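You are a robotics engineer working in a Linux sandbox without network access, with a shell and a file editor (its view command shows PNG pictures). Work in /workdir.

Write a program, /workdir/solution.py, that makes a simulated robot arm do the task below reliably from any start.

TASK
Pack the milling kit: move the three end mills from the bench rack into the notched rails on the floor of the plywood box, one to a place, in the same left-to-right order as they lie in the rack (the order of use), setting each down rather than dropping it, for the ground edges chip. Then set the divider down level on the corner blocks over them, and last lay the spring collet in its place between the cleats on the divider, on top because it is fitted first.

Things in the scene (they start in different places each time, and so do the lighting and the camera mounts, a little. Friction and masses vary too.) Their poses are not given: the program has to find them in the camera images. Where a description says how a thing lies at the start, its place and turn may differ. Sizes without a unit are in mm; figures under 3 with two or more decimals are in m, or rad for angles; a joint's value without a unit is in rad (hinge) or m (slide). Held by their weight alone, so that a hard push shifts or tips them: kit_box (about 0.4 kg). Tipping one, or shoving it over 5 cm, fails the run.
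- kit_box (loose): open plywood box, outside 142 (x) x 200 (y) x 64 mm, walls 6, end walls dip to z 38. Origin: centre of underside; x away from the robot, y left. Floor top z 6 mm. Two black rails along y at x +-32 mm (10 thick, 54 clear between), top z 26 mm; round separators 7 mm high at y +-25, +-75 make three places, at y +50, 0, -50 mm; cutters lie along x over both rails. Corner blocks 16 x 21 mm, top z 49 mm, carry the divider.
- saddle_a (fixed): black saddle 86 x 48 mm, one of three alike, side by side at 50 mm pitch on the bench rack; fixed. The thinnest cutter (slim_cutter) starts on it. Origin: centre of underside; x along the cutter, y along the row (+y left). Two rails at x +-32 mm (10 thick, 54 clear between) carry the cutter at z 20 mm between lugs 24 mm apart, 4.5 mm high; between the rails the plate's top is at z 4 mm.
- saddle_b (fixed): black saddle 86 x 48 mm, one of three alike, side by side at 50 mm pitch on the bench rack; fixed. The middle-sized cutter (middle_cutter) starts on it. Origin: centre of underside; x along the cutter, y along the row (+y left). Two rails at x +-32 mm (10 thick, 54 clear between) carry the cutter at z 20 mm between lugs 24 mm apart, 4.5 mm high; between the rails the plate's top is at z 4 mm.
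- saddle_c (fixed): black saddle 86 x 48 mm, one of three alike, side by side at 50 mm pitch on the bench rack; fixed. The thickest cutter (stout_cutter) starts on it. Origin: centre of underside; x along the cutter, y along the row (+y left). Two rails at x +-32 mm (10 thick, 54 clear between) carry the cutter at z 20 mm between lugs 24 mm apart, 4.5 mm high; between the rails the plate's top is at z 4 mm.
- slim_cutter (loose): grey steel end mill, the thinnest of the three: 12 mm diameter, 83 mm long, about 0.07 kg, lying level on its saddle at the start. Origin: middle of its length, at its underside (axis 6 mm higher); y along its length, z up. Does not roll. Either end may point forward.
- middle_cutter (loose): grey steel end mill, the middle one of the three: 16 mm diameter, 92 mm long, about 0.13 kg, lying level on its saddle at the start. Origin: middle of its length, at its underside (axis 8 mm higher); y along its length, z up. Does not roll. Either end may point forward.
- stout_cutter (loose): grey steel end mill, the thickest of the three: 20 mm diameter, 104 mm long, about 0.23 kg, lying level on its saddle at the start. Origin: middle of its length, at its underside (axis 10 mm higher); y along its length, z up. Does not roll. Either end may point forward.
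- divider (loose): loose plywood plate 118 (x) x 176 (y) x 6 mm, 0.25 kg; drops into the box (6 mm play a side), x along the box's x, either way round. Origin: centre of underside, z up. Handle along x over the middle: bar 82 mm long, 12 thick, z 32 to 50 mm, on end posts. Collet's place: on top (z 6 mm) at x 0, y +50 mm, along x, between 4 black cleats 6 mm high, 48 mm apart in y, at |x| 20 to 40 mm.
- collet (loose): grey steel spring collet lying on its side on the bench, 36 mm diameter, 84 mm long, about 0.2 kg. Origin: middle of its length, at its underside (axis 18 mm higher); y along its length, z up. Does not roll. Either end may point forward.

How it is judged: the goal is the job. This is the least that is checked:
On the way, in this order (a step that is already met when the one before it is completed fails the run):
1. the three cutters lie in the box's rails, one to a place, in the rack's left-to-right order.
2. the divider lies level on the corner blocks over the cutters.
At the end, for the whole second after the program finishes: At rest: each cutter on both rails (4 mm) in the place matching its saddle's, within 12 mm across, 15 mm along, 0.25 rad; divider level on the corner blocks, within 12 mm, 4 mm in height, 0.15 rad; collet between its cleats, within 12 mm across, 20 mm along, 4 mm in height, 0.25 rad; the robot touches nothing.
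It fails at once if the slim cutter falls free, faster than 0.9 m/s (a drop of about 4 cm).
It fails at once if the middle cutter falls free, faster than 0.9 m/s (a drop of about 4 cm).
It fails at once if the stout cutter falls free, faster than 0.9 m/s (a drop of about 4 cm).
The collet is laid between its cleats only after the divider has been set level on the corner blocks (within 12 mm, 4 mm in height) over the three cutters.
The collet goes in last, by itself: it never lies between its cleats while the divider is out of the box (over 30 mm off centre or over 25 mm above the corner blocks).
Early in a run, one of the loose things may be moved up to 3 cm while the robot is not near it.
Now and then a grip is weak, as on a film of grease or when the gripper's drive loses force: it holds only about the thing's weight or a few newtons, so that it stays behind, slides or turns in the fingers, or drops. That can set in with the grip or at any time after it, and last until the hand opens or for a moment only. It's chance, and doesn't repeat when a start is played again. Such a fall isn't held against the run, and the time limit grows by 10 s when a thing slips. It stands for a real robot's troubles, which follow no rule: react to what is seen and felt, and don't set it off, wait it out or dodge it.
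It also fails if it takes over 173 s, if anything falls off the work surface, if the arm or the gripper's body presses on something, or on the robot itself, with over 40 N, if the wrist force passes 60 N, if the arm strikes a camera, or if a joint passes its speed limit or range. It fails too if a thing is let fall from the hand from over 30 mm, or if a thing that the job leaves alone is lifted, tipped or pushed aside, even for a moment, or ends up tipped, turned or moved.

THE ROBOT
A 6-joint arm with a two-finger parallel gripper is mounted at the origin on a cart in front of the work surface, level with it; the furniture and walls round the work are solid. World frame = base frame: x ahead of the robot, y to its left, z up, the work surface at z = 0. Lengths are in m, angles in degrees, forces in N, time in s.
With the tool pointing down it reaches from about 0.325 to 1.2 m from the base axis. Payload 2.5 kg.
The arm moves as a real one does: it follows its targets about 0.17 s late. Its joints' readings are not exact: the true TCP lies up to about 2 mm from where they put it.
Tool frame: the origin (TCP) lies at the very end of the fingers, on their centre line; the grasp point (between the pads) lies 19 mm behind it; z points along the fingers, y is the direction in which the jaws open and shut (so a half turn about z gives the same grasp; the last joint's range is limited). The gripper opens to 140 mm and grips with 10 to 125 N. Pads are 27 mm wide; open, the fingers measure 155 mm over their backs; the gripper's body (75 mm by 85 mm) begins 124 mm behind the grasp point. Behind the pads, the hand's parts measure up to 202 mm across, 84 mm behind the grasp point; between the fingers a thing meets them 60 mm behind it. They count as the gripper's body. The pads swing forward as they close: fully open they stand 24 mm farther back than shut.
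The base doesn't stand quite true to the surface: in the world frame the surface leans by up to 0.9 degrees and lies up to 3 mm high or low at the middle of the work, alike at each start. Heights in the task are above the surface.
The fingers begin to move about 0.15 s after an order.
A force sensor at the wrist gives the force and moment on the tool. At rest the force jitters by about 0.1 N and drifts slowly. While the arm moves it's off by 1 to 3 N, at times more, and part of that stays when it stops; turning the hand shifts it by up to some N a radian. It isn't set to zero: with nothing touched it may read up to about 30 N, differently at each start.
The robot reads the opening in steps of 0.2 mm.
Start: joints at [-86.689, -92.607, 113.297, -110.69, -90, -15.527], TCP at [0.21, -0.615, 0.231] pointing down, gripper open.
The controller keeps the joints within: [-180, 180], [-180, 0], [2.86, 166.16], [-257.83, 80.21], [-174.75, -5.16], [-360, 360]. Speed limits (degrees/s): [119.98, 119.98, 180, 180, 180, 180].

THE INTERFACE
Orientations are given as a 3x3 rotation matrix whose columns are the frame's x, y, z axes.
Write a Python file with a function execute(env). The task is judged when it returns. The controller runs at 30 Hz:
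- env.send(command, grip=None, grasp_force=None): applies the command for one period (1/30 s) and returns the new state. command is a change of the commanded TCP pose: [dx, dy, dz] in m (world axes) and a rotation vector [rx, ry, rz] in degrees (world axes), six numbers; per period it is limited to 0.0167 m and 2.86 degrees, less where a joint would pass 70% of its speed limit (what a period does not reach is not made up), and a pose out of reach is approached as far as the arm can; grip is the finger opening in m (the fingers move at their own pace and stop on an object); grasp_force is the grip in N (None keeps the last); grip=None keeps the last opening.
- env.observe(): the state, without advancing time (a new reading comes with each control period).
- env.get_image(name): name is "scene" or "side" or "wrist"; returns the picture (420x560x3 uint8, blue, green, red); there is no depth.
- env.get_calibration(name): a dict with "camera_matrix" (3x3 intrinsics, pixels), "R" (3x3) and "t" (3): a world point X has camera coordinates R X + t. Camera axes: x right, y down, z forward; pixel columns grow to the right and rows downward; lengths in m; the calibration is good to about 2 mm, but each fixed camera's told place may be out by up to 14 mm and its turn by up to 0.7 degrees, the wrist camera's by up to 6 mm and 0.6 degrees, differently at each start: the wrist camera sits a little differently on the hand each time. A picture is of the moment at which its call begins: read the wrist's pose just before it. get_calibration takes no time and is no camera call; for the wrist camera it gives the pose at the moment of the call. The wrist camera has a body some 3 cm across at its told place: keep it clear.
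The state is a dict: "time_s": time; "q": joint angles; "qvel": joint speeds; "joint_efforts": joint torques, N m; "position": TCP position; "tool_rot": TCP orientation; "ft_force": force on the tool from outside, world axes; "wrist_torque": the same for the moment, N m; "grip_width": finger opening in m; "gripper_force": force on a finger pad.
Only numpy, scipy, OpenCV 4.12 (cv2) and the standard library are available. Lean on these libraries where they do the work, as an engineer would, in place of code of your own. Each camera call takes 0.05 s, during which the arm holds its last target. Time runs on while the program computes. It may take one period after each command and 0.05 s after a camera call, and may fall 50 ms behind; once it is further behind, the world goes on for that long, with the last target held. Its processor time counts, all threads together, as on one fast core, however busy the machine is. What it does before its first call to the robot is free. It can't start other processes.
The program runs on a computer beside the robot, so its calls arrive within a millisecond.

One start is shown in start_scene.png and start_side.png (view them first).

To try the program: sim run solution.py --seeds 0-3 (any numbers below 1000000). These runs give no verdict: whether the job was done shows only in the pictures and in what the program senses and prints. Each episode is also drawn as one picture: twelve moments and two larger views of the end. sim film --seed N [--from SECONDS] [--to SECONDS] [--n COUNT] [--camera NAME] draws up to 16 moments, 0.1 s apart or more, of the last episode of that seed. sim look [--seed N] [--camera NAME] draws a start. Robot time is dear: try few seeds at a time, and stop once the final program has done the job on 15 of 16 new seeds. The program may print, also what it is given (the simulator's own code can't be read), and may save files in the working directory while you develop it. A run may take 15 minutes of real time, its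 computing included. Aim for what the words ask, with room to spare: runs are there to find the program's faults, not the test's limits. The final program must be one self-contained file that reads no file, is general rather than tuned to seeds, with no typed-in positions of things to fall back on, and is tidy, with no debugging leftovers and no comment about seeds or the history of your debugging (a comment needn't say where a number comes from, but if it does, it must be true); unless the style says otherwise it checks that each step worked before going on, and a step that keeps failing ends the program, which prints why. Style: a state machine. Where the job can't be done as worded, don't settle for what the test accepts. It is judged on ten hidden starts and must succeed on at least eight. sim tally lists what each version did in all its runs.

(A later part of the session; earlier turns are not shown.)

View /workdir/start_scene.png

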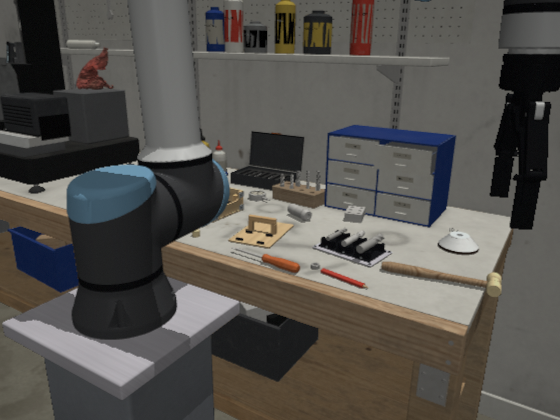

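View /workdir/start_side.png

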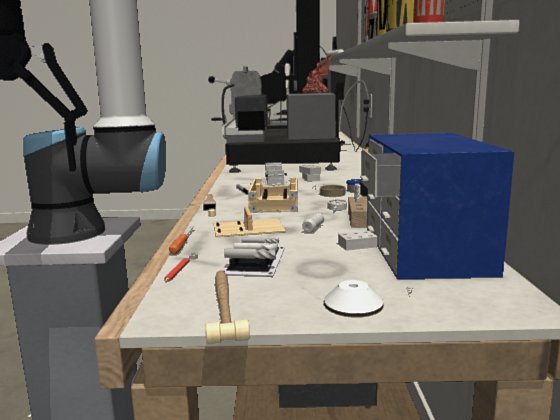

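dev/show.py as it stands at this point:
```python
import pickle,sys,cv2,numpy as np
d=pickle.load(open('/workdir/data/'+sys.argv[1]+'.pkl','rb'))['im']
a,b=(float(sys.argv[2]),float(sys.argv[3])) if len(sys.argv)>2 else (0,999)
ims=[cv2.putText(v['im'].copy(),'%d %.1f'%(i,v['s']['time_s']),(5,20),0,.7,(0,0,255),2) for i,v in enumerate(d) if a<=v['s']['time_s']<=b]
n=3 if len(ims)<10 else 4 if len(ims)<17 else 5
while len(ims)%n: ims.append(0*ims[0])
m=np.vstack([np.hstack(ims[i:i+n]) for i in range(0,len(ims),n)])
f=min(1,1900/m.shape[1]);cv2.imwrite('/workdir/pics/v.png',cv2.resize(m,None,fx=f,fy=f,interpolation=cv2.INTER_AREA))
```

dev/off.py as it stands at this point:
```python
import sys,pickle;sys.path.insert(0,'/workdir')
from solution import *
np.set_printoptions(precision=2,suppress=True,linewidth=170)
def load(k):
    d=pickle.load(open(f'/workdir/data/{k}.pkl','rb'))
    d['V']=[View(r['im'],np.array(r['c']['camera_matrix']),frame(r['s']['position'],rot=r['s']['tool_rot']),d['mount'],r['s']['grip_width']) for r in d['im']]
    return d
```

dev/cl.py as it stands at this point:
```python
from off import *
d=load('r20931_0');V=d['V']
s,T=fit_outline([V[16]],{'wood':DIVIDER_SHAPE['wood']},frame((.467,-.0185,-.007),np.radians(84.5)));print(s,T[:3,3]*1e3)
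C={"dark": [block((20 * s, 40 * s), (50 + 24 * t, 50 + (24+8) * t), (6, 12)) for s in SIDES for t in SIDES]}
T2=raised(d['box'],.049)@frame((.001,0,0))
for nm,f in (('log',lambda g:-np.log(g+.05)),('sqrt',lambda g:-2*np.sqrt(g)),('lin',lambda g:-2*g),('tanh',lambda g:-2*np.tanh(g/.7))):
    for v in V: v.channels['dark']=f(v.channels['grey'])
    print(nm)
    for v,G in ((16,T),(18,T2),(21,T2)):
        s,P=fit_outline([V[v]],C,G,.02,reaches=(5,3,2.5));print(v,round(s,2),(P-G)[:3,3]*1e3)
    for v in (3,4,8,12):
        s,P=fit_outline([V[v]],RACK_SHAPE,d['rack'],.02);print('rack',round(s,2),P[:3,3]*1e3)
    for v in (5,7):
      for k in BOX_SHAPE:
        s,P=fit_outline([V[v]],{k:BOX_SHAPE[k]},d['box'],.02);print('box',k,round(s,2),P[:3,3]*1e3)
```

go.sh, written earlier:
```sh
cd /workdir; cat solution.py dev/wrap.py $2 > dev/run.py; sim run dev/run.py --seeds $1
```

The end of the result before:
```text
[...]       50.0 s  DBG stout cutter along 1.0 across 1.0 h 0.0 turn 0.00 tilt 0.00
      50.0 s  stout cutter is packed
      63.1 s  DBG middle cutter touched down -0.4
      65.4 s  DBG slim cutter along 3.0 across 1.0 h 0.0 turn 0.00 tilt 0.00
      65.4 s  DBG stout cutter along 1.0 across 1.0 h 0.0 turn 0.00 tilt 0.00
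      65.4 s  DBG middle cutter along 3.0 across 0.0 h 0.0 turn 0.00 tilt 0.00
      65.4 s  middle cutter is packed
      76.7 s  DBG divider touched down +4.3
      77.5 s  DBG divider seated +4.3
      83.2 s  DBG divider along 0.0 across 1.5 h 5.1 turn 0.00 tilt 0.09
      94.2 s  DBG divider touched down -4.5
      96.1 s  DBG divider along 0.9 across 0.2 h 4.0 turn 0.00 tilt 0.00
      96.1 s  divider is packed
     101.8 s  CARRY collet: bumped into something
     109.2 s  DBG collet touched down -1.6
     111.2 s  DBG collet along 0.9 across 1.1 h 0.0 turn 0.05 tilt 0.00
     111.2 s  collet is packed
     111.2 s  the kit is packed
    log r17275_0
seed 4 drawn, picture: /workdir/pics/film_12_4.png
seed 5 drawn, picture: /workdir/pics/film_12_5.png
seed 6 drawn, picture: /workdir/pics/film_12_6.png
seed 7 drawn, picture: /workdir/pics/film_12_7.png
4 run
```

```bash
cd /workdir; cat > dev/tr.py <<'E'
import pickle,numpy as np,sys
np.set_printoptions(precision=2,suppress=True,linewidth=170,threshold=99999)
tr=pickle.load(open(f'/workdir/data/{sys.argv[1]}.pkl','rb'))['tr']
for w in sys.argv[2:]:
    a,b,st=map(float,w.split(','))
    m=tr[(tr[:,0]>a)&(tr[:,0]<b)][::int(st)];print(np.c_[m[:,0],m[:,1:4]*1e3,m[:,4:10],m[:,10]*1e3,m[:,11]]);print()
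E
grep -v spot data/r09645_0.log | sed -n '1,8p;18,60p'; python3 dev/tr.py r09645_0 9.5,13,4 18.6,19.7,2 55,58.5,4 63.2,65.2,3 86.5,89.6,2;  python3 dev/tr.py r17275_0 27.5,30,2; python3 dev/show.py r09645_0 52 100
```

View /workdir/pics/v.png

```text
   8.6 fit -> 0.85 [557.2 180.4   0. ] yaw -3.8 tilt 0.0
  15.6 fit -> 0.88 [ 547.9 -282.5   -5.7] yaw -2.8 tilt 0.0
  19.4 ** DBG stout cutter touched down +4.0
  21.6 fit -> 0.87 [ 547.5 -282.4   -6.4] yaw -2.8 tilt 0.1
  21.6 ** DBG stout cutter along 2.0 across 0.0 h 0.0 turn 0.00 tilt 0.00
  21.6 ** stout cutter is packed
  30.4 fit -> 0.86 [ 547.6 -282.4   -5.9] yaw -2.8 tilt 0.1
  34.6 ** DBG slim cutter touched down -0.2
  52.4 ** DBG middle cutter along 1.0 across 1.0 h 0.0 turn 0.00 tilt 0.00
  52.4 ** middle cutter is packed
  53.8 fit -> 0.92 [471.7 -67.4  -8.2] yaw 85.0 tilt 0.0
  63.9 ** DBG divider touched down +4.1
  64.7 ** DBG divider seated +4.1
  69.2 fit -> 0.95 [ 547.3 -281.    38.2] yaw -2.9 tilt 5.0
  70.4 fit -> 0.91 [ 547.6 -282.3   -6.4] yaw -2.8 tilt 0.1
  70.4 ** DBG divider along 0.3 across 1.4 h 4.3 turn 0.00 tilt 0.09
  81.4 ** DBG divider touched down -3.9
  83.2 fit -> 0.89 [ 547.4 -282.4   -6.5] yaw -2.8 tilt 0.1
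  83.2 fit -> 0.71 [ 547.7 -282.1   40.9] yaw -2.7 tilt 0.1
  83.2 ** DBG divider along 0.3 across 0.3 h 1.6 turn 0.00 tilt 0.00
  83.2 ** divider is packed
  88.8 ** CARRY collet: bumped into something
  92.0 fit -> 0.85 [ 547.7 -282.4   -6.4] yaw -2.8 tilt 0.1
  96.3 ** DBG collet touched down -2.0
  98.3 fit -> 0.88 [ 547.5 -282.5   -6.4] yaw -2.8 tilt 0.1
  98.3 ** DBG collet along 0.9 across 1.1 h 0.0 turn 0.05 tilt 0.00
  98.3 ** collet is packed
  98.3 ** the kit is packed
[[  9.57 521.86 129.83 130.02  -5.29   9.76   1.11   0.25   0.19  -0.36 139.92   0.  ]
 [  9.7  522.88 129.75 128.93  -5.87   9.76   1.44   0.26   0.27  -0.37 137.63   0.  ]
 [  9.83 529.58 129.67 121.43  -6.21   9.69   1.86   0.27   0.27  -0.37 105.11   0.  ]
 [  9.97 540.88 129.54 108.18  -5.86   9.7    0.24   0.27   0.16  -0.38  71.91   0.  ]
 [ 10.1  550.13 129.44  96.79  -4.66  10.08   0.95   0.26   0.1   -0.38  42.37   0.  ]
 [ 10.23 553.64 129.45  92.44  -5.15   9.58   1.32   0.26   0.15  -0.37  41.91   0.  ]
 [ 10.37 554.65 129.44  89.33  -5.81   9.94   1.19   0.26   0.18  -0.37  41.91   0.  ]
 [ 10.5  554.9  129.47  83.04  -5.42  10.41   1.64   0.25   0.2   -0.37  41.91   0.  ]
 [ 10.63 554.94 129.47  73.24  -5.4    8.99   1.37   0.26   0.2   -0.37  41.91   0.  ]
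 [ 10.77 554.94 129.44  61.27  -5.78   9.17   0.77   0.26   0.19  -0.37  41.91   0.  ]
 [ 10.9  554.9  129.46  48.66  -5.22   9.14   1.99   0.26   0.2   -0.37  41.91   0.  ]
 [ 11.03 554.83 129.49  37.25  -6.27  10.04   1.79   0.26   0.2   -0.38  41.91   0.  ]
 [ 11.17 554.75 129.48  28.7   -4.51   9.69   1.06   0.26   0.19  -0.38  41.91   0.  ]
 [ 11.3  554.65 129.47  24.08  -5.56   9.54   0.89   0.26   0.2   -0.38  41.91   0.  ]
 [ 11.43 554.72 129.48  22.82  -5.37   9.75   1.2    0.27   0.19  -0.38  41.91   0.  ]
 [ 11.57 554.79 129.46  22.47  -5.44   9.65   1.49   0.26   0.19  -0.37  41.91   0.  ]
 [ 11.7  554.83 129.44  21.17  -4.99   9.72   1.32   0.25   0.2   -0.37  41.91   0.  ]
 [ 11.83 554.8  129.44  19.21  -5.06   9.51   1.33   0.27   0.18  -0.37  41.91   0.  ]
 [ 11.97 554.78 129.46  17.38  -5.54   9.47   1.13   0.26   0.2   -0.37  41.91   0.  ]
 [ 12.1  554.78 129.48  16.71  -5.55   9.83   1.19   0.26   0.2   -0.38  41.91   0.  ]
 [ 12.23 554.78 129.45  16.53  -5.5    9.82   1.17   0.26   0.2   -0.38  32.06   0.  ]
 [ 12.37 554.96 129.44  16.67  -5.36   9.51   3.45   0.21   0.17  -0.36  19.01  24.89]
 [ 12.5  555.   129.45  16.69  -5.29   9.62   2.9    0.24   0.15  -0.37  19.01  24.88]
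 [ 12.63 554.52 129.48  17.39  -5.11   9.39  -1.3    0.28   0.2   -0.37  19.01  24.47]
 [ 12.77 554.48 129.48  21.79  -5.55   9.4   -1.29   0.26   0.18  -0.37  19.01  24.47]
 [ 12.9  554.6  129.48  28.52  -5.82  10.06  -1.18   0.27   0.18  -0.38  19.01  24.47]]

[[  18.62  545.53 -332.26   24.96   -5.21    9.88   -1.13    0.26    0.19   -0.39   18.78   26.6 ]
 [  18.68  545.52 -332.29   23.92   -5.26    9.54   -0.91    0.26    0.18   -0.38   18.78   26.6 ]
 [  18.75  545.5  -332.23   22.99   -5.21    9.87   -1.14    0.27    0.17   -0.38   18.78   26.6 ]
 [  18.82  545.49 -332.25   22.28   -5.24    9.89   -0.81    0.26    0.18   -0.39   18.78   26.6 ]
 [  18.88  545.51 -332.28   21.71   -5.56    9.76   -1.1     0.26    0.18   -0.38   18.78   26.6 ]
 [  18.95  545.5  -332.27   21.19   -5.48    9.89   -1.01    0.27    0.18   -0.39   18.78   26.6 ]
 [  19.02  545.6  -332.34   20.82   -6.57   11.33    5.79    0.83    0.8    -0.43   18.78   27.29]
 [  19.08  545.77 -332.56   20.69   -7.73   11.94   11.83    1.09    1.3    -0.4    18.78   27.87]
 [  19.15  545.79 -332.56   20.78   -6.6    10.48    6.49    0.52    0.82   -0.4    18.78   27.4 ]
 [  19.22  545.75 -332.57   20.87   -5.61    9.61    3.69    0.16    0.44   -0.36   18.78   27.1 ]
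 [  19.28  545.75 -332.55   20.91   -5.09    9.06    2.57   -0.02    0.25   -0.35   18.78   26.98]
 [  19.35  545.74 -332.54   20.93   -4.98    9.07    2.27    0.01    0.19   -0.36   18.78   26.95]
 [  19.42  545.73 -332.54   20.96   -4.87    9.1     2.32    0.01    0.17   -0.35   18.78   26.95]
 [  19.48  545.73 -332.5    20.93   -4.86    9.12    2.12   -0.01    0.16   -0.35   18.78   26.93]
 [  19.55  545.67 -332.4    20.86   -5.28    9.9     1.24    0.27    0.19   -0.37   28.62    0.  ]
 [  19.62  545.62 -332.3    20.81   -5.2     9.82    1.2     0.26    0.19   -0.38   32.98    0.  ]
 [  19.68  545.62 -332.37   20.83   -5.23    9.85    1.29    0.26    0.18   -0.37   32.98    0.  ]]

[[ 55.02 460.41 -67.4  120.42  -6.58   8.75   1.74   0.23   0.16  -0.12  35.95   0.  ]
 [ 55.15 463.69 -67.41 111.15  -6.22   7.54   1.39   0.22   0.14  -0.05  35.95   0.  ]
 [ 55.28 466.61 -67.44 102.98  -5.42   8.76   1.06   0.23   0.12  -0.01  35.95   0.  ]
 [ 55.42 468.92 -67.41  96.38  -6.21   7.84   1.06   0.21   0.13   0.04  35.95   0.  ]
 [ 55.55 470.56 -67.43  91.8   -5.87   8.84   0.85   0.22   0.12   0.06  35.95   0.  ]
 [ 55.68 471.38 -67.41  89.43  -5.34   8.28   0.97   0.22   0.13   0.07  35.95   0.  ]
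 [ 55.82 471.73 -67.45  87.31  -5.35   8.49   1.8    0.22   0.13   0.07  35.95   0.  ]
 [ 55.95 471.86 -67.49  82.02  -5.46   8.86   1.95   0.23   0.14   0.08  35.95   0.  ]
 [ 56.08 471.87 -67.51  73.07  -5.92   8.48   1.3    0.22   0.13   0.06  35.95   0.  ]
 [ 56.22 471.91 -67.52  61.51  -4.9    8.22   1.19   0.22   0.13   0.08  35.95   0.  ]
 [ 56.35 471.86 -67.48  48.86  -5.02   7.84   1.79   0.23   0.13   0.08  35.95   0.  ]
 [ 56.48 471.78 -67.43  36.97  -5.29   8.47   1.53   0.22   0.13   0.09  35.95   0.  ]
 [ 56.62 471.7  -67.46  27.56  -5.11   8.16   1.1    0.23   0.14   0.07  35.95   0.  ]
 [ 56.75 471.67 -67.4   22.01  -4.9    8.07   1.01   0.23   0.12   0.08  35.95   0.  ]
 [ 56.88 471.68 -67.37  20.11  -5.16   8.19   1.22   0.23   0.14   0.08  35.95   0.  ]
 [ 57.02 471.72 -67.39  19.69  -5.25   8.08   1.21   0.23   0.13   0.08  35.95   0.  ]
 [ 57.15 471.79 -67.47  18.74  -5.29   8.07   1.47   0.22   0.13   0.07  35.95   0.  ]
 [ 57.28 471.79 -67.44  16.85  -5.35   8.23   1.27   0.23   0.13   0.08  35.95   0.  ]
 [ 57.42 471.72 -67.43  14.83  -5.23   8.22   0.87   0.22   0.14   0.08  35.95   0.  ]
 [ 57.55 471.7  -67.42  13.87  -5.24   8.14   1.18   0.22   0.13   0.07  35.95   0.  ]
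 [ 57.68 471.75 -67.44  13.71  -5.47   8.16   1.14   0.23   0.13   0.08  33.66   0.  ]
 [ 57.82 471.88 -67.53  13.76  -5.39   8.02   0.83   0.14  -0.08   0.09  11.22  25.17]
 [ 57.95 471.87 -67.5   13.75  -5.95   8.22   3.1    0.23   0.14   0.09  11.22  25.39]
 [ 58.08 471.72 -67.41  14.14  -4.77   8.12  -1.32   0.19  -0.01   0.07  11.22  24.86]
 [ 58.22 471.46 -67.29  17.49  -5.65   8.1   -1.76   0.23   0.12   0.08  11.22  24.74]
 [ 58.35 471.53 -67.33  23.93  -4.87   7.76  -1.17   0.23   0.12   0.08  11.22  24.74]
 [ 58.48 471.64 -67.38  29.99  -5.15   8.27  -1.22   0.23   0.11   0.08  11.22  24.75]]

[[  63.22  547.28 -282.33   72.21   -5.26    9.93   -1.69    0.27    0.18   -0.38   10.76   27.39]
 [  63.32  547.32 -282.34   70.82   -5.39    9.94   -1.62    0.27    0.18   -0.37   10.76   27.39]
 [  63.42  547.25 -282.32   69.76   -5.31    9.85   -1.79    0.27    0.17   -0.37   10.76   27.39]
 [  63.52  547.3  -282.35   69.     -5.36    9.8    -1.43    0.26    0.17   -0.37   10.76   27.39]
 [  63.62  547.43 -282.52   68.51   -8.87   12.68   11.1     1.34    1.42   -0.37   10.99   28.67]
 [  63.72  547.53 -282.56   68.53   -5.9    10.09    3.67    0.49    0.38   -0.37   10.99   27.93]
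 [  63.82  547.48 -282.49   68.55   -4.95    9.27    0.88    0.23    0.01   -0.36   10.99   27.65]
 [  63.92  547.44 -282.45   68.6    -4.85    9.47    0.75    0.25    0.03   -0.37   10.99   27.62]
 [  64.02  547.41 -282.43   68.59   -5.07    9.52    0.59    0.27    0.03   -0.38   10.99   27.61]
 [  64.12  547.39 -282.42   68.59   -4.99    9.44    0.47    0.27    0.03   -0.38   10.99   27.61]
 [  64.22  547.4  -282.42   68.59   -4.92    9.47    0.5     0.26    0.04   -0.37   10.99   27.61]
 [  64.32  547.41 -282.45   68.56   -8.35   11.98    7.9     1.14    1.17   -0.39   10.99   28.38]
 [  64.42  547.6  -282.61   68.47   -9.83   13.51   14.4     1.68    1.7    -0.38   10.99   29.07]
 [  64.52  547.66 -282.56   68.56   -5.91   10.21    4.45    0.55    0.37   -0.38   10.99   28.02]
 [  64.62  547.6  -282.57   68.57   -4.6     9.22    1.81    0.21   -0.09   -0.38   10.99   27.75]
 [  64.72  547.57 -282.54   68.56   -4.63    9.46    1.65    0.21   -0.08   -0.38   10.99   27.73]
 [  64.82  547.58 -282.52   68.55   -4.65    9.36    1.55    0.22   -0.07   -0.38   10.99   27.73]
 [  64.92  547.46 -282.43   68.47   -5.33   10.02    1.07    0.26    0.19   -0.38   24.73    0.  ]
 [  65.02  547.44 -282.45   68.46   -5.49    9.85    1.07    0.27    0.2    -0.38   25.19    0.  ]
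 [  65.12  547.43 -282.41   68.45   -5.37    9.89    1.21    0.27    0.18   -0.38   25.19    0.  ]]

[[ 86.53 662.24 -68.9   52.68  -4.69  10.38   0.62   0.31   0.18  -0.39  57.94   0.  ]
 [ 86.6  662.23 -68.9   46.84  -5.    10.97   1.35   0.3    0.18  -0.39  57.94   0.  ]
 [ 86.67 662.23 -68.91  40.62  -4.38  10.55   0.46   0.3    0.19  -0.4   57.94   0.  ]
 [ 86.73 662.22 -68.88  34.29  -4.1    9.83   0.84   0.3    0.18  -0.39  57.94   0.  ]
 [ 86.8  662.19 -68.9   28.05  -4.1   10.37   1.61   0.3    0.17  -0.39  57.94   0.  ]
 [ 86.87 662.13 -68.88  22.04  -3.97  10.71   1.8    0.31   0.19  -0.39  57.94   0.  ]
 [ 86.93 662.11 -68.87  16.59  -4.9   10.66   0.56   0.31   0.18  -0.39  57.94   0.  ]
 [ 87.   662.04 -68.85  11.83  -4.64  10.57   0.4    0.31   0.19  -0.39  57.94   0.  ]
 [ 87.07 662.02 -68.84   7.99  -4.34  10.07   0.28   0.31   0.19  -0.39  57.94   0.  ]
 [ 87.13 661.98 -68.84   5.16  -4.74  10.24   0.48   0.31   0.18  -0.39  57.94   0.  ]
 [ 87.2  661.95 -68.82   3.43  -4.84  10.42   0.35   0.31   0.18  -0.39  57.94   0.  ]
 [ 87.27 661.99 -68.82   2.55  -4.48  10.3    0.89   0.3    0.18  -0.39  57.94   0.  ]
 [ 87.33 662.02 -68.82   2.15  -4.6   10.06   1.09   0.31   0.18  -0.39  57.94   0.  ]
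 [ 87.4  662.08 -68.85   2.01  -4.69  10.25   0.91   0.3    0.19  -0.39  57.94   0.  ]
 [ 87.47 662.12 -68.84   1.84  -4.71  10.32   1.32   0.3    0.18  -0.38  57.94   0.  ]
 [ 87.53 662.12 -68.88   1.33  -4.54  10.14   1.49   0.3    0.17  -0.39  57.94   0.  ]
 [ 87.6  662.1  -68.89   0.51  -4.29   9.93   1.37   0.3    0.19  -0.39  57.94   0.  ]
 [ 87.67 662.12 -68.84  -0.42  -4.77   9.88   1.31   0.31   0.18  -0.39  57.94   0.  ]
 [ 87.73 662.09 -68.86  -1.42  -4.69  10.     1.38   0.31   0.19  -0.4   57.94   0.  ]
 [ 87.8  662.1  -68.85  -2.47  -4.5    9.89   1.41   0.31   0.18  -0.38  57.94   0.  ]
 [ 87.87 662.05 -68.82  -3.29  -4.7   10.13   0.97   0.31   0.19  -0.39  57.94   0.  ]
 [ 87.93 662.06 -68.86  -3.73  -4.75  10.21   1.23   0.31   0.19  -0.39  57.94   0.  ]
 [ 88.   662.07 -68.81  -3.96  -5.14  10.45   2.45   0.41   0.28  -0.38  57.94   0.69]
 [ 88.07 662.13 -68.84  -3.98  -6.44  10.87   4.57   0.57   0.7   -0.34  57.94   1.65]
 [ 88.13 663.24 -68.39  -3.35   9.57  39.72  18.71   8.11  -3.84  -0.23  48.32   8.06]
 [ 88.2  664.62 -68.16  -2.34  -0.35  12.99  13.42   1.74  -1.54  -0.32  35.72  28.87]
 [ 88.27 664.5  -68.35  -2.38   2.86  24.25  20.18   5.53  -2.86  -0.27  35.72  29.7 ]
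 [ 88.33 664.54 -68.34  -2.35   2.83  24.14  20.53   5.52  -2.89  -0.26  35.72  29.95]
 [ 88.4  664.52 -68.35  -2.36   3.02  24.09  20.04   5.5   -2.94  -0.26  35.72  29.65]
 [ 88.47 664.4  -68.43  -2.27   3.    18.3   12.83   3.37  -2.84  -0.36  35.72  27.77]
 [ 88.53 663.46 -68.82  -2.03  -2.59  10.56   1.94   0.45  -0.63  -0.4   35.72  26.98]
 [ 88.6  662.71 -68.78  -1.91  -5.03  10.13  -0.48   0.31   0.24  -0.39  35.72  26.85]
 [ 88.67 663.   -68.68  -2.04 -12.87  10.43  10.06   0.49   2.9   -0.3   35.72  35.89]
 [ 88.73 663.15 -68.67  -2.08 -19.35  10.79  18.06   0.65   5.07  -0.23  35.72  41.98]
 [ 88.8  663.2  -68.67  -2.09 -21.83  10.85  20.92   0.67   5.92  -0.17  35.72  44.28]
 [ 88.87 663.23 -68.7   -2.09 -22.97  10.76  21.86   0.66   6.3   -0.16  35.72  45.18]
 [ 88.93 663.11 -68.72  -2.08 -19.12  10.04  17.09   0.4    4.97  -0.2   35.72  42.33]
 [ 89.   663.06 -68.75  -2.03 -14.76   9.56  12.24   0.21   3.56  -0.27  35.72  38.31]
 [ 89.07 662.99 -68.75  -2.02 -12.95   9.52  10.1    0.17   2.91  -0.31  35.72  36.49]
 [ 89.13 662.94 -68.74  -2.08 -12.07   9.66   9.33   0.16   2.61  -0.32  35.72  35.74]
 [ 89.2  662.96 -68.76  -2.06 -11.66   9.63   9.06   0.15   2.5   -0.33  35.72  35.42]
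 [ 89.27 662.91 -68.74  -2.03 -10.15   9.17   6.01  -0.     2.    -0.36  35.72  33.29]
 [ 89.33 662.94 -68.63  -1.69  -4.49  10.4   -1.     0.32   0.16  -0.4   35.72  26.9 ]
 [ 89.4  662.97 -68.58  -0.43  -4.73  10.19  -1.22   0.31   0.18  -0.39  35.72  26.9 ]
 [ 89.47 662.94 -68.59   1.75  -5.15  10.26  -0.99   0.32   0.18  -0.39  35.72  26.9 ]
 [ 89.53 662.98 -68.57   4.78  -4.7   10.17  -0.76   0.31   0.17  -0.38  35.72  26.9 ]]

[[  27.51  580.5  -206.05   23.22    1.09   -6.62    0.66   -0.14   -0.04   -0.07   41.91    0.  ]
 [  27.57  580.53 -206.05   22.84    1.11   -6.74    0.59   -0.13   -0.03   -0.08   41.91    0.  ]
 [  27.64  580.53 -206.09   22.64    1.2    -6.73    0.68   -0.14   -0.04   -0.07   41.91    0.  ]
 [  27.71  580.61 -206.09   22.47    1.29   -6.81    1.09   -0.14   -0.03   -0.08   41.91    0.  ]
 [  27.77  580.61 -206.1    21.97    1.17   -6.76    0.86   -0.14   -0.02   -0.07   41.91    0.  ]
 [  27.84  580.61 -206.13   21.18    1.44   -6.9     0.99   -0.14   -0.04   -0.08   41.91    0.  ]
 [  27.91  580.62 -206.09   20.25    1.21   -7.01    0.85   -0.12   -0.03   -0.06   41.91    0.  ]
 [  27.98  580.58 -206.1    19.2     1.36   -7.06    0.47   -0.14   -0.03   -0.08   41.91    0.  ]
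 [  28.04  580.6  -206.12   18.21    1.29   -6.62    0.72   -0.13   -0.03   -0.08   41.91    0.  ]
 [  28.11  580.57 -206.06   17.38    1.02   -6.63    0.78   -0.14   -0.02   -0.07   41.91    0.  ]
 [  28.18  580.56 -206.08   16.92    1.17   -6.79    0.85   -0.14   -0.03   -0.06   41.91    0.  ]
 [  28.24  580.58 -206.1    16.72    1.18   -6.64    0.85   -0.14   -0.03   -0.07   41.91    0.  ]
 [  28.31  580.56 -206.08   16.58    1.3    -6.65    0.89   -0.14   -0.04   -0.08   41.91    0.  ]
 [  28.38  580.59 -206.08   16.57    1.3    -6.73    0.82   -0.14   -0.04   -0.08   32.06    0.  ]
 [  28.44  580.66 -206.15   16.62    3.05   -8.58    2.04   -0.56   -0.5    -0.07   19.01   24.72]
 [  28.51  580.75 -206.18   16.68    1.21   -6.85    2.88   -0.16   -0.03   -0.08   19.01   25.07]
 [  28.57  580.74 -206.19   16.69    1.12   -6.77    2.88   -0.15   -0.01   -0.08   19.01   25.09]
 [  28.64  580.73 -206.2    16.66    1.52   -6.97    2.31   -0.21   -0.12   -0.09   19.01   25.08]
 [  28.71  580.61 -206.13   16.74    1.27   -7.1    -0.3    -0.2    -0.08   -0.07   19.69    7.82]
 [  28.77  580.48 -206.03   17.49    1.37   -7.06   -0.26   -0.25   -0.05   -0.07   19.69    5.76]
 [  28.84  580.47 -206.05   19.29    1.72   -6.85    0.16   -0.24   -0.05   -0.07   19.69    5.5 ]
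 [  28.91  580.47 -206.05   21.93    1.29   -6.57   -0.23   -0.19   -0.04   -0.08   19.69    5.16]
 [  28.98  580.51 -206.05   25.2     0.61   -7.5     0.3    -0.1    -0.02   -0.08   19.69    4.77]
 [  29.04  580.54 -206.01   28.63    1.58   -6.34    0.62   -0.01   -0.02   -0.06   19.69    4.41]
 [  29.11  580.59 -206.08   31.73    1.22   -5.92    0.92    0.01   -0.02   -0.07   19.69    4.11]
 [  29.18  580.64 -206.11   34.07    1.41   -6.4     0.6    -0.02   -0.02   -0.08   19.69    5.3 ]
 [  29.24  580.6  -206.08   35.86    1.24   -6.99   -0.25   -0.27   -0.05   -0.07   19.69    5.46]
 [  29.31  580.45 -206.02   38.69    1.2    -6.96   -0.25   -0.25   -0.04   -0.08   19.69    5.46]
 [  29.38  580.35 -205.97   43.73    1.59   -6.39    0.72    0.51    0.07   -0.06   18.32    1.47]
 [  29.44  580.38 -206.     51.2     1.04   -6.11    0.75   -0.14   -0.03   -0.07    0.46    0.  ]
 [  29.51  581.05 -206.39   57.73    1.7    -6.45    5.37   -0.16   -0.05   -0.07    0.      0.  ]
 [  29.57  581.25 -206.54   55.76    1.29   -7.38    1.02   -0.16   -0.05   -0.08    0.      0.  ]
 [  29.64  580.6  -206.07   51.61    0.61   -6.94    0.08   -0.13   -0.02   -0.07    0.      0.  ]
 [  29.71  580.34 -205.94   49.22    1.25   -6.98    0.18   -0.13   -0.02   -0.07    0.      0.  ]
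 [  29.77  580.28 -205.92   48.08    1.28   -6.75    0.62   -0.15   -0.03   -0.07    0.      0.  ]
 [  29.84  580.3  -205.92   47.57    1.24   -6.68    0.63   -0.15   -0.03   -0.08    0.      0.  ]
 [  29.91  580.34 -205.95   47.36    1.19   -6.88    0.58   -0.15   -0.04   -0.08    2.29    0.  ]
 [  29.98  580.35 -205.93   47.26    1.2    -6.76    0.81   -0.14   -0.03   -0.07   11.68    0.  ]]
```

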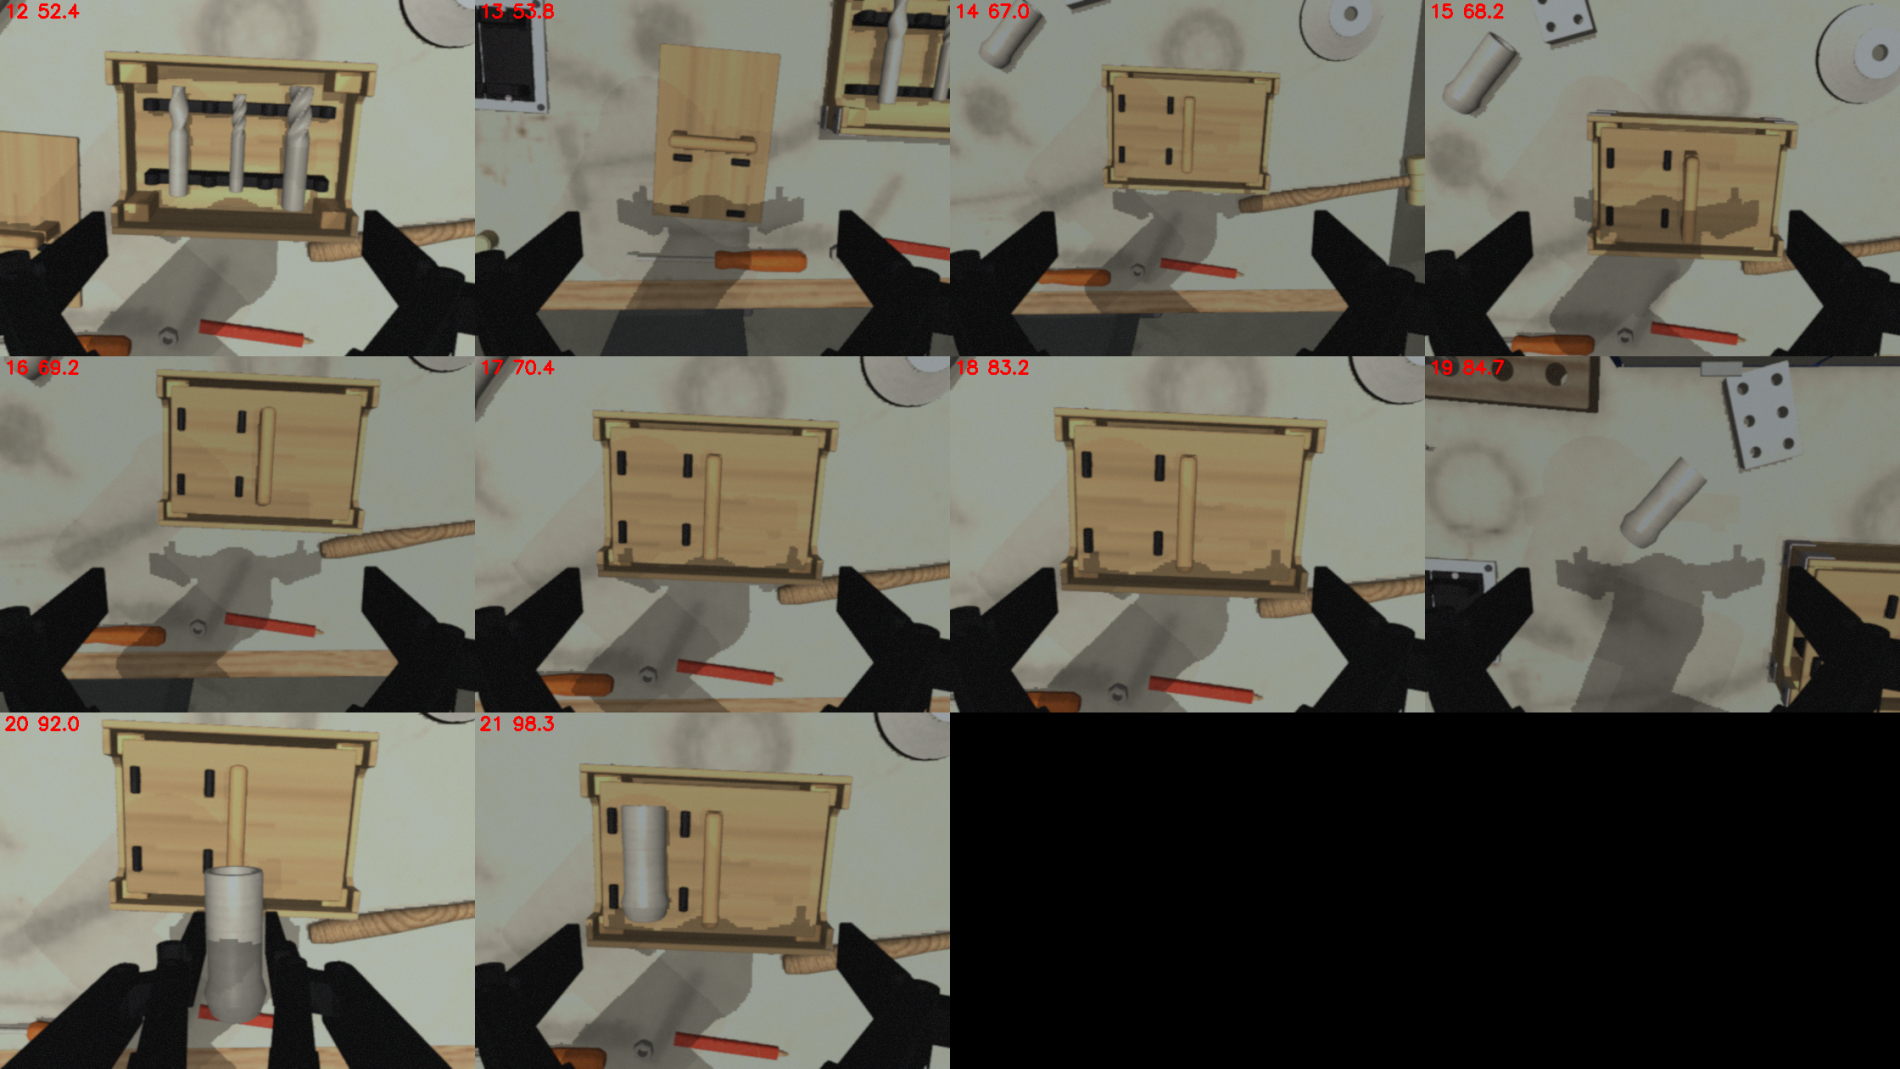

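```bash
cd /workdir; python3 dev/tr.py r09645_0 58,63.4,6 | cut -c1-36,85-; python3 dev/tr.py r17275_0 70.5,76.5,6| cut -c1-36,85-; python3 dev/tr.py r16330_0 61.5,67.5,9| cut -c1-36,85-
cat > dev/probe.py <<'E'

def hook(P,env):
    def choose():
        a=P.arm
        P.thing=P.cutters[0];P.find_box(P.look_at(P.box));P.locate_divider();P.locate_rod(P.collet)
        def touch(name,T,op):
            a.opening=op;h=T@POINT_DOWN;h=frame(h[:3,3],(yaw_of(h)+np.pi/2)%np.pi-np.pi/2)@POINT_DOWN
            a.travel(raised(h,.012),.09);a.await_fingers();r=a.feel(raised(h,-.014),np.inf)
            print(name,op,np.round(T[:3,3]*1e3,1),r,'tcp-est %.1f'%((a.pose[2,3]-T[2,3])*1e3),'tcp z %.1f'%(a.pose[2,3]*1e3))
        D=P.divider.pose@frame((0,-.055,.006))
        touch('div',D,0.002);touch('div',D,0.036);touch('div',D,0.058)
        touch('box',P.box@frame((0,0,.006)),0.002)
        c=P.collet.pose;touch('collet',at_height(c,P.bench_z(c)),0.058)
        touch('rack',P.rack@frame((0,.025,.004)),0.004)
        return State.DONE
    P.choose=choose
E
bash dev/go.sh 5-6 dev/probe.py
```

```bash
cd /workdir; grep -A8 "seated" data/r09645_0.log; cat > dev/cl.py <<'E'
from off import *
for k,vs in (('r09645_0',(15,16)),('r17275_0',None)):
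  d=load(k);V=d['V']
  if vs is None: vs=[i for i,r in enumerate(d['im']) if 78<r['s']['time_s']<83][1:3]
  G=raised(d['box'],.049)
  for y0,y1,x0,x1,z1 in ((24,32,20,40,12),(24.3,31.7,20.3,39.7,11.5),(24,31,20,40,12),(24,32,20,40,11)):
    C={"black": [block((x0 * s, x1 * s), (50 + y0 * t, 50 + y1 * t), (6, z1)) for s in SIDES for t in SIDES]}
    s,P=fit_outline([V[v] for v in vs],C,G,.02,.2,reaches=(4,4,2.5));print(vs,round(s,2),(P-G)[:3,3]*1e3,np.degrees(P[:2,2]),(apply(P,[0,.05,0])-apply(G,[0,.05,0]))*1e3)
    s,P=fit_outline([V[vs[1]+1]],C,G,reaches=(4,3,2.5));print('   single',round(s,2),(P-G)[:3,3]*1e3)
E
cd dev; python3 cl.py
```

```text
[[  58.02  471.86  -67.47   13.78   11.22   25.11]
 [  58.22  471.46  -67.29   17.49   11.22   24.74]
 [  58.42  471.59  -67.32   27.24   11.22   24.74]
 [  58.62  471.47  -67.27   34.08   11.22   24.75]
 [  58.82  471.43  -67.27   54.78   11.22   24.74]
 [  59.02  471.98  -67.55   91.76   11.22   24.75]
 [  59.22  472.05  -67.68  117.25   11.22   24.76]
 [  59.42  473.3   -71.98  121.91   11.22   24.76]
 [  59.62  478.93  -88.    122.34   10.76   27.38]
 [  59.82  488.6  -115.18  122.43   10.76   27.39]
 [  60.02  501.02 -150.13  122.5    10.76   27.39]
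 [  60.22  514.49 -188.25  122.51   10.76   27.39]
 [  60.42  527.25 -224.7   122.5    10.99   27.39]
 [  60.62  537.71 -254.67  122.45   10.99   27.39]
 [  60.82  544.5  -274.25  122.43   10.99   27.39]
 [  61.02  547.05 -281.46  121.43   10.99   27.39]
 [  61.22  547.41 -282.39  109.81   10.76   27.39]
 [  61.42  547.17 -282.25   98.26   10.76   27.39]
 [  61.62  547.29 -282.33   96.45   10.76   27.39]
 [  61.82  547.33 -282.36   94.49   10.76   27.39]
 [  62.02  547.31 -282.33   91.42   10.76   27.39]
 [  62.22  547.28 -282.38   88.23   10.76   27.39]
 [  62.42  547.31 -282.36   85.04   10.76   27.39]
 [  62.62  547.34 -282.4    81.87   10.76   27.39]
 [  62.82  547.28 -282.36   78.62   10.76   27.39]
 [  63.02  547.3  -282.39   75.44   10.76   27.39]
 [  63.22  547.28 -282.33   72.21   10.76   27.39]]

[[ 70.53 452.76 -17.23  14.04   0.74 ]
 [ 70.72 452.94 -17.31  14.13   0.5 5]
 [ 70.92 452.61 -17.18  14.96   0.666]
 [ 71.12 452.49 -17.12  22.55   1.046]
 [ 71.33 452.69 -17.19  31.41   1.  7]
 [ 71.53 452.33 -17.07  41.64   0.336]
 [ 71.72 452.75 -17.24  72.8   -0.056]
 [ 71.92 453.13 -17.38 107.45   0.517]
 [ 72.12 453.13 -15.99 120.48   1.218]
 [ 72.33 455.45  -4.51 121.83   1.847]
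 [ 72.53 460.98  20.29 122.03  -1.047]
 [ 72.72 468.85  55.62 122.06   1.897]
 [ 72.92 477.9   96.56 122.1    1.537]
 [ 73.12 486.8  137.48 122.12   0.467]
 [ 73.33 494.29 172.6  122.09   0.787]
 [ 73.53 499.48 196.95 122.05   1.547]
 [ 73.72 501.69 207.31 121.67   1.468]
 [ 73.92 502.14 208.86 112.04   1.41 ]
 [ 74.12 501.84 208.95  98.96   1.34 ]
 [ 74.33 501.92 209.    96.23   1.65 ]
 [ 74.53 502.   209.01  94.64   1.5  ]
 [ 74.72 501.99 209.03  91.63   1.46 ]
 [ 74.92 501.98 209.01  88.44   1.65 ]
 [ 75.12 501.96 209.01  85.22   1.3  ]
 [ 75.33 501.96 209.    82.04   1.66 ]
 [ 75.53 501.96 209.02  78.84   1.77 ]
 [ 75.72 501.98 209.03  75.67   1.49 ]
 [ 75.92 501.99 209.02  72.47   1.57 ]
 [ 76.12 501.94 208.99  69.76   1.39 ]
 [ 76.33 502.16 209.02  68.37  -1.2 3]]

[[  61.52  637.77   41.21   16.44   11.22   25.4 ]
 [  61.83  637.34   41.25   20.17   10.99   24.93]
 [  62.12  637.58   41.25   33.76   10.99   24.93]
 [  62.42  637.27   41.28   56.96   10.99   24.93]
 [  62.73  637.97   41.15  108.63   10.99   24.93]
 [  63.02  635.94   32.11  122.49   10.99   24.94]
 [  63.33  626.    -23.13  122.88  -10.99   24.94]
 [  63.62  609.63 -114.29  122.91   10.99   24.95]
 [  63.92  592.49 -206.79  122.88   10.99   24.95]
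 [  64.22  581.25 -265.59  122.9    10.99   24.95]
 [  64.53  579.08 -277.21  115.46   10.99   24.95]
 [  64.83  578.71 -277.32   98.13   10.99   24.94]
 [  65.12  578.9  -277.45   95.95   10.99   24.94]
 [  65.42  578.84 -277.41   91.44   10.99   24.94]
 [  65.72  578.83 -277.42   86.63   10.99   24.94]
 [  66.03  578.83 -277.46   81.84   10.99   24.94]
 [  66.33  578.84 -277.43   77.04   10.99   24.94]
 [  66.62  578.85 -277.43   72.28   10.99   24.94]
 [  66.92  578.81 -277.42   69.27   10.99   24.94]
 [  67.22  578.83 -277.45   67.18   10.99   24.94]]

seed 5: stopped at 41.82 s: the force at the wrist passed 60 N (41.82 s, 2.39 s of it while the program computed)
  peaks (forces smoothed over 0.04 s; joint_speed as a share of its limit): {'wrist_N': 75.52, 'joint_speed': 0.56}
  printed:
    div 0.002 [ 6.51e+02  9.34e+01 -3.00e-01] True tcp-est 4.6 tcp z 4.3
    div 0.036 [ 6.51e+02  9.34e+01 -3.00e-01] True tcp-est 4.1 tcp z 3.8
    div 0.058 [ 6.51e+02  9.34e+01 -3.00e-01] True tcp-est 2.1 tcp z 1.8
    box 0.002 [490.4 367.   -0.7] True tcp-est 3.3 tcp z 2.6
    collet 0.058 [ 619.7 -111.2   -6.1] True tcp-est 1.6 tcp z -4.5
    log r27500_1
seed 6: stopped at 36.43 s: the force at the wrist passed 60 N (36.43 s, 1.72 s of it while the program computed)
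  peaks (forces smoothed over 0.04 s; joint_speed as a share of its limit): {'wrist_N': 73.6, 'joint_speed': 0.47}
  printed:
    div 0.002 [526.5 -72.3  -2.2] True tcp-est 5.1 tcp z 2.8
    div 0.036 [526.5 -72.3  -2.2] True tcp-est 4.6 tcp z 2.3
    div 0.058 [526.5 -72.3  -2.2] True tcp-est 2.6 tcp z 0.4
    box 0.002 [ 5.476e+02 -2.825e+02 -4.000e-01] True tcp-est 3.4 tcp z 3.0
    collet 0.058 [662.1 -68.9  -7.6] True tcp-est 3.5 tcp z -4.0
    log r09645_1
seed 5 drawn, picture: /workdir/pics/film_14_5.png
seed 6 drawn, picture: /workdir/pics/film_14_6.png
2 run
```

```text
  64.7 ** DBG divider seated +4.1
  67.0 spot n183 r0.13 px3 -> 1.94 [ 553.7 -282.6   53.2] yaw 0.0 tilt 0.0
  69.2 spot n60 r0.03 px2 -> 1.47 [ 549.7 -232.6   47.2] yaw 0.0 tilt 0.0
  69.2 spot n441 r0.008 px2 -> 1.62 [ 549.7 -232.6   51.2] yaw -4.0 tilt 0.0
  69.2 fit -> 0.95 [ 547.3 -281.    38.2] yaw -2.9 tilt 5.0
  70.4 fit -> 0.91 [ 547.6 -282.3   -6.4] yaw -2.8 tilt 0.1
  70.4 ** DBG divider along 0.3 across 1.4 h 4.3 turn 0.00 tilt 0.09
  81.4 ** DBG divider touched down -3.9
  83.2 fit -> 0.89 [ 547.4 -282.4   -6.5] yaw -2.8 tilt 0.1
(15, 16) 0.97 [-0.3   1.62 -4.05] [ 0.26 -5.64] [-0.18  1.37  0.82]
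   single 0.73 [-0.36  0.64 -2.52]
(15, 16) 0.99 [-0.15  0.79  0.32] [-0.21 -0.88] [-0.16  0.78  1.07]
   single 0.85 [-0.24  0.57  0.05]
(15, 16) 0.95 [0.33 1.09 0.54] [-1.96 -3.83] [0.4  0.97 3.94]
   single 0.74 [-0.04 -0.14  3.98]
(15, 16) 0.96 [-0.06  1.39 -3.53] [-1.23 -4.4 ] [-0.01  1.24  0.33]
   single 0.82 [-0.41  0.77 -1.9 ]
[18, 19] 0.97 [ 0.06  1.57 -5.  ] [-0.44 -5.29] [ 0.02  1.36 -0.4 ]
   single 0.73 [ 0.29  0.6  -2.57]
[18, 19] 0.98 [ 0.11  0.8  -0.26] [-0.26 -1.14] [0.06 0.79 0.72]
   single 0.95 [0.45 0.49 0.26]
[18, 19] 0.91 [0.6  0.47 3.52] [-1.36 -1.16] [0.61 0.46 4.62]
   single 0.9 [ 0.67 -0.29  4.45]
[18, 19] 0.96 [ 0.2   1.37 -3.91] [-1.1  -4.36] [ 0.17  1.22 -0.05]
   single 0.79 [ 0.31  0.61 -1.18]
```

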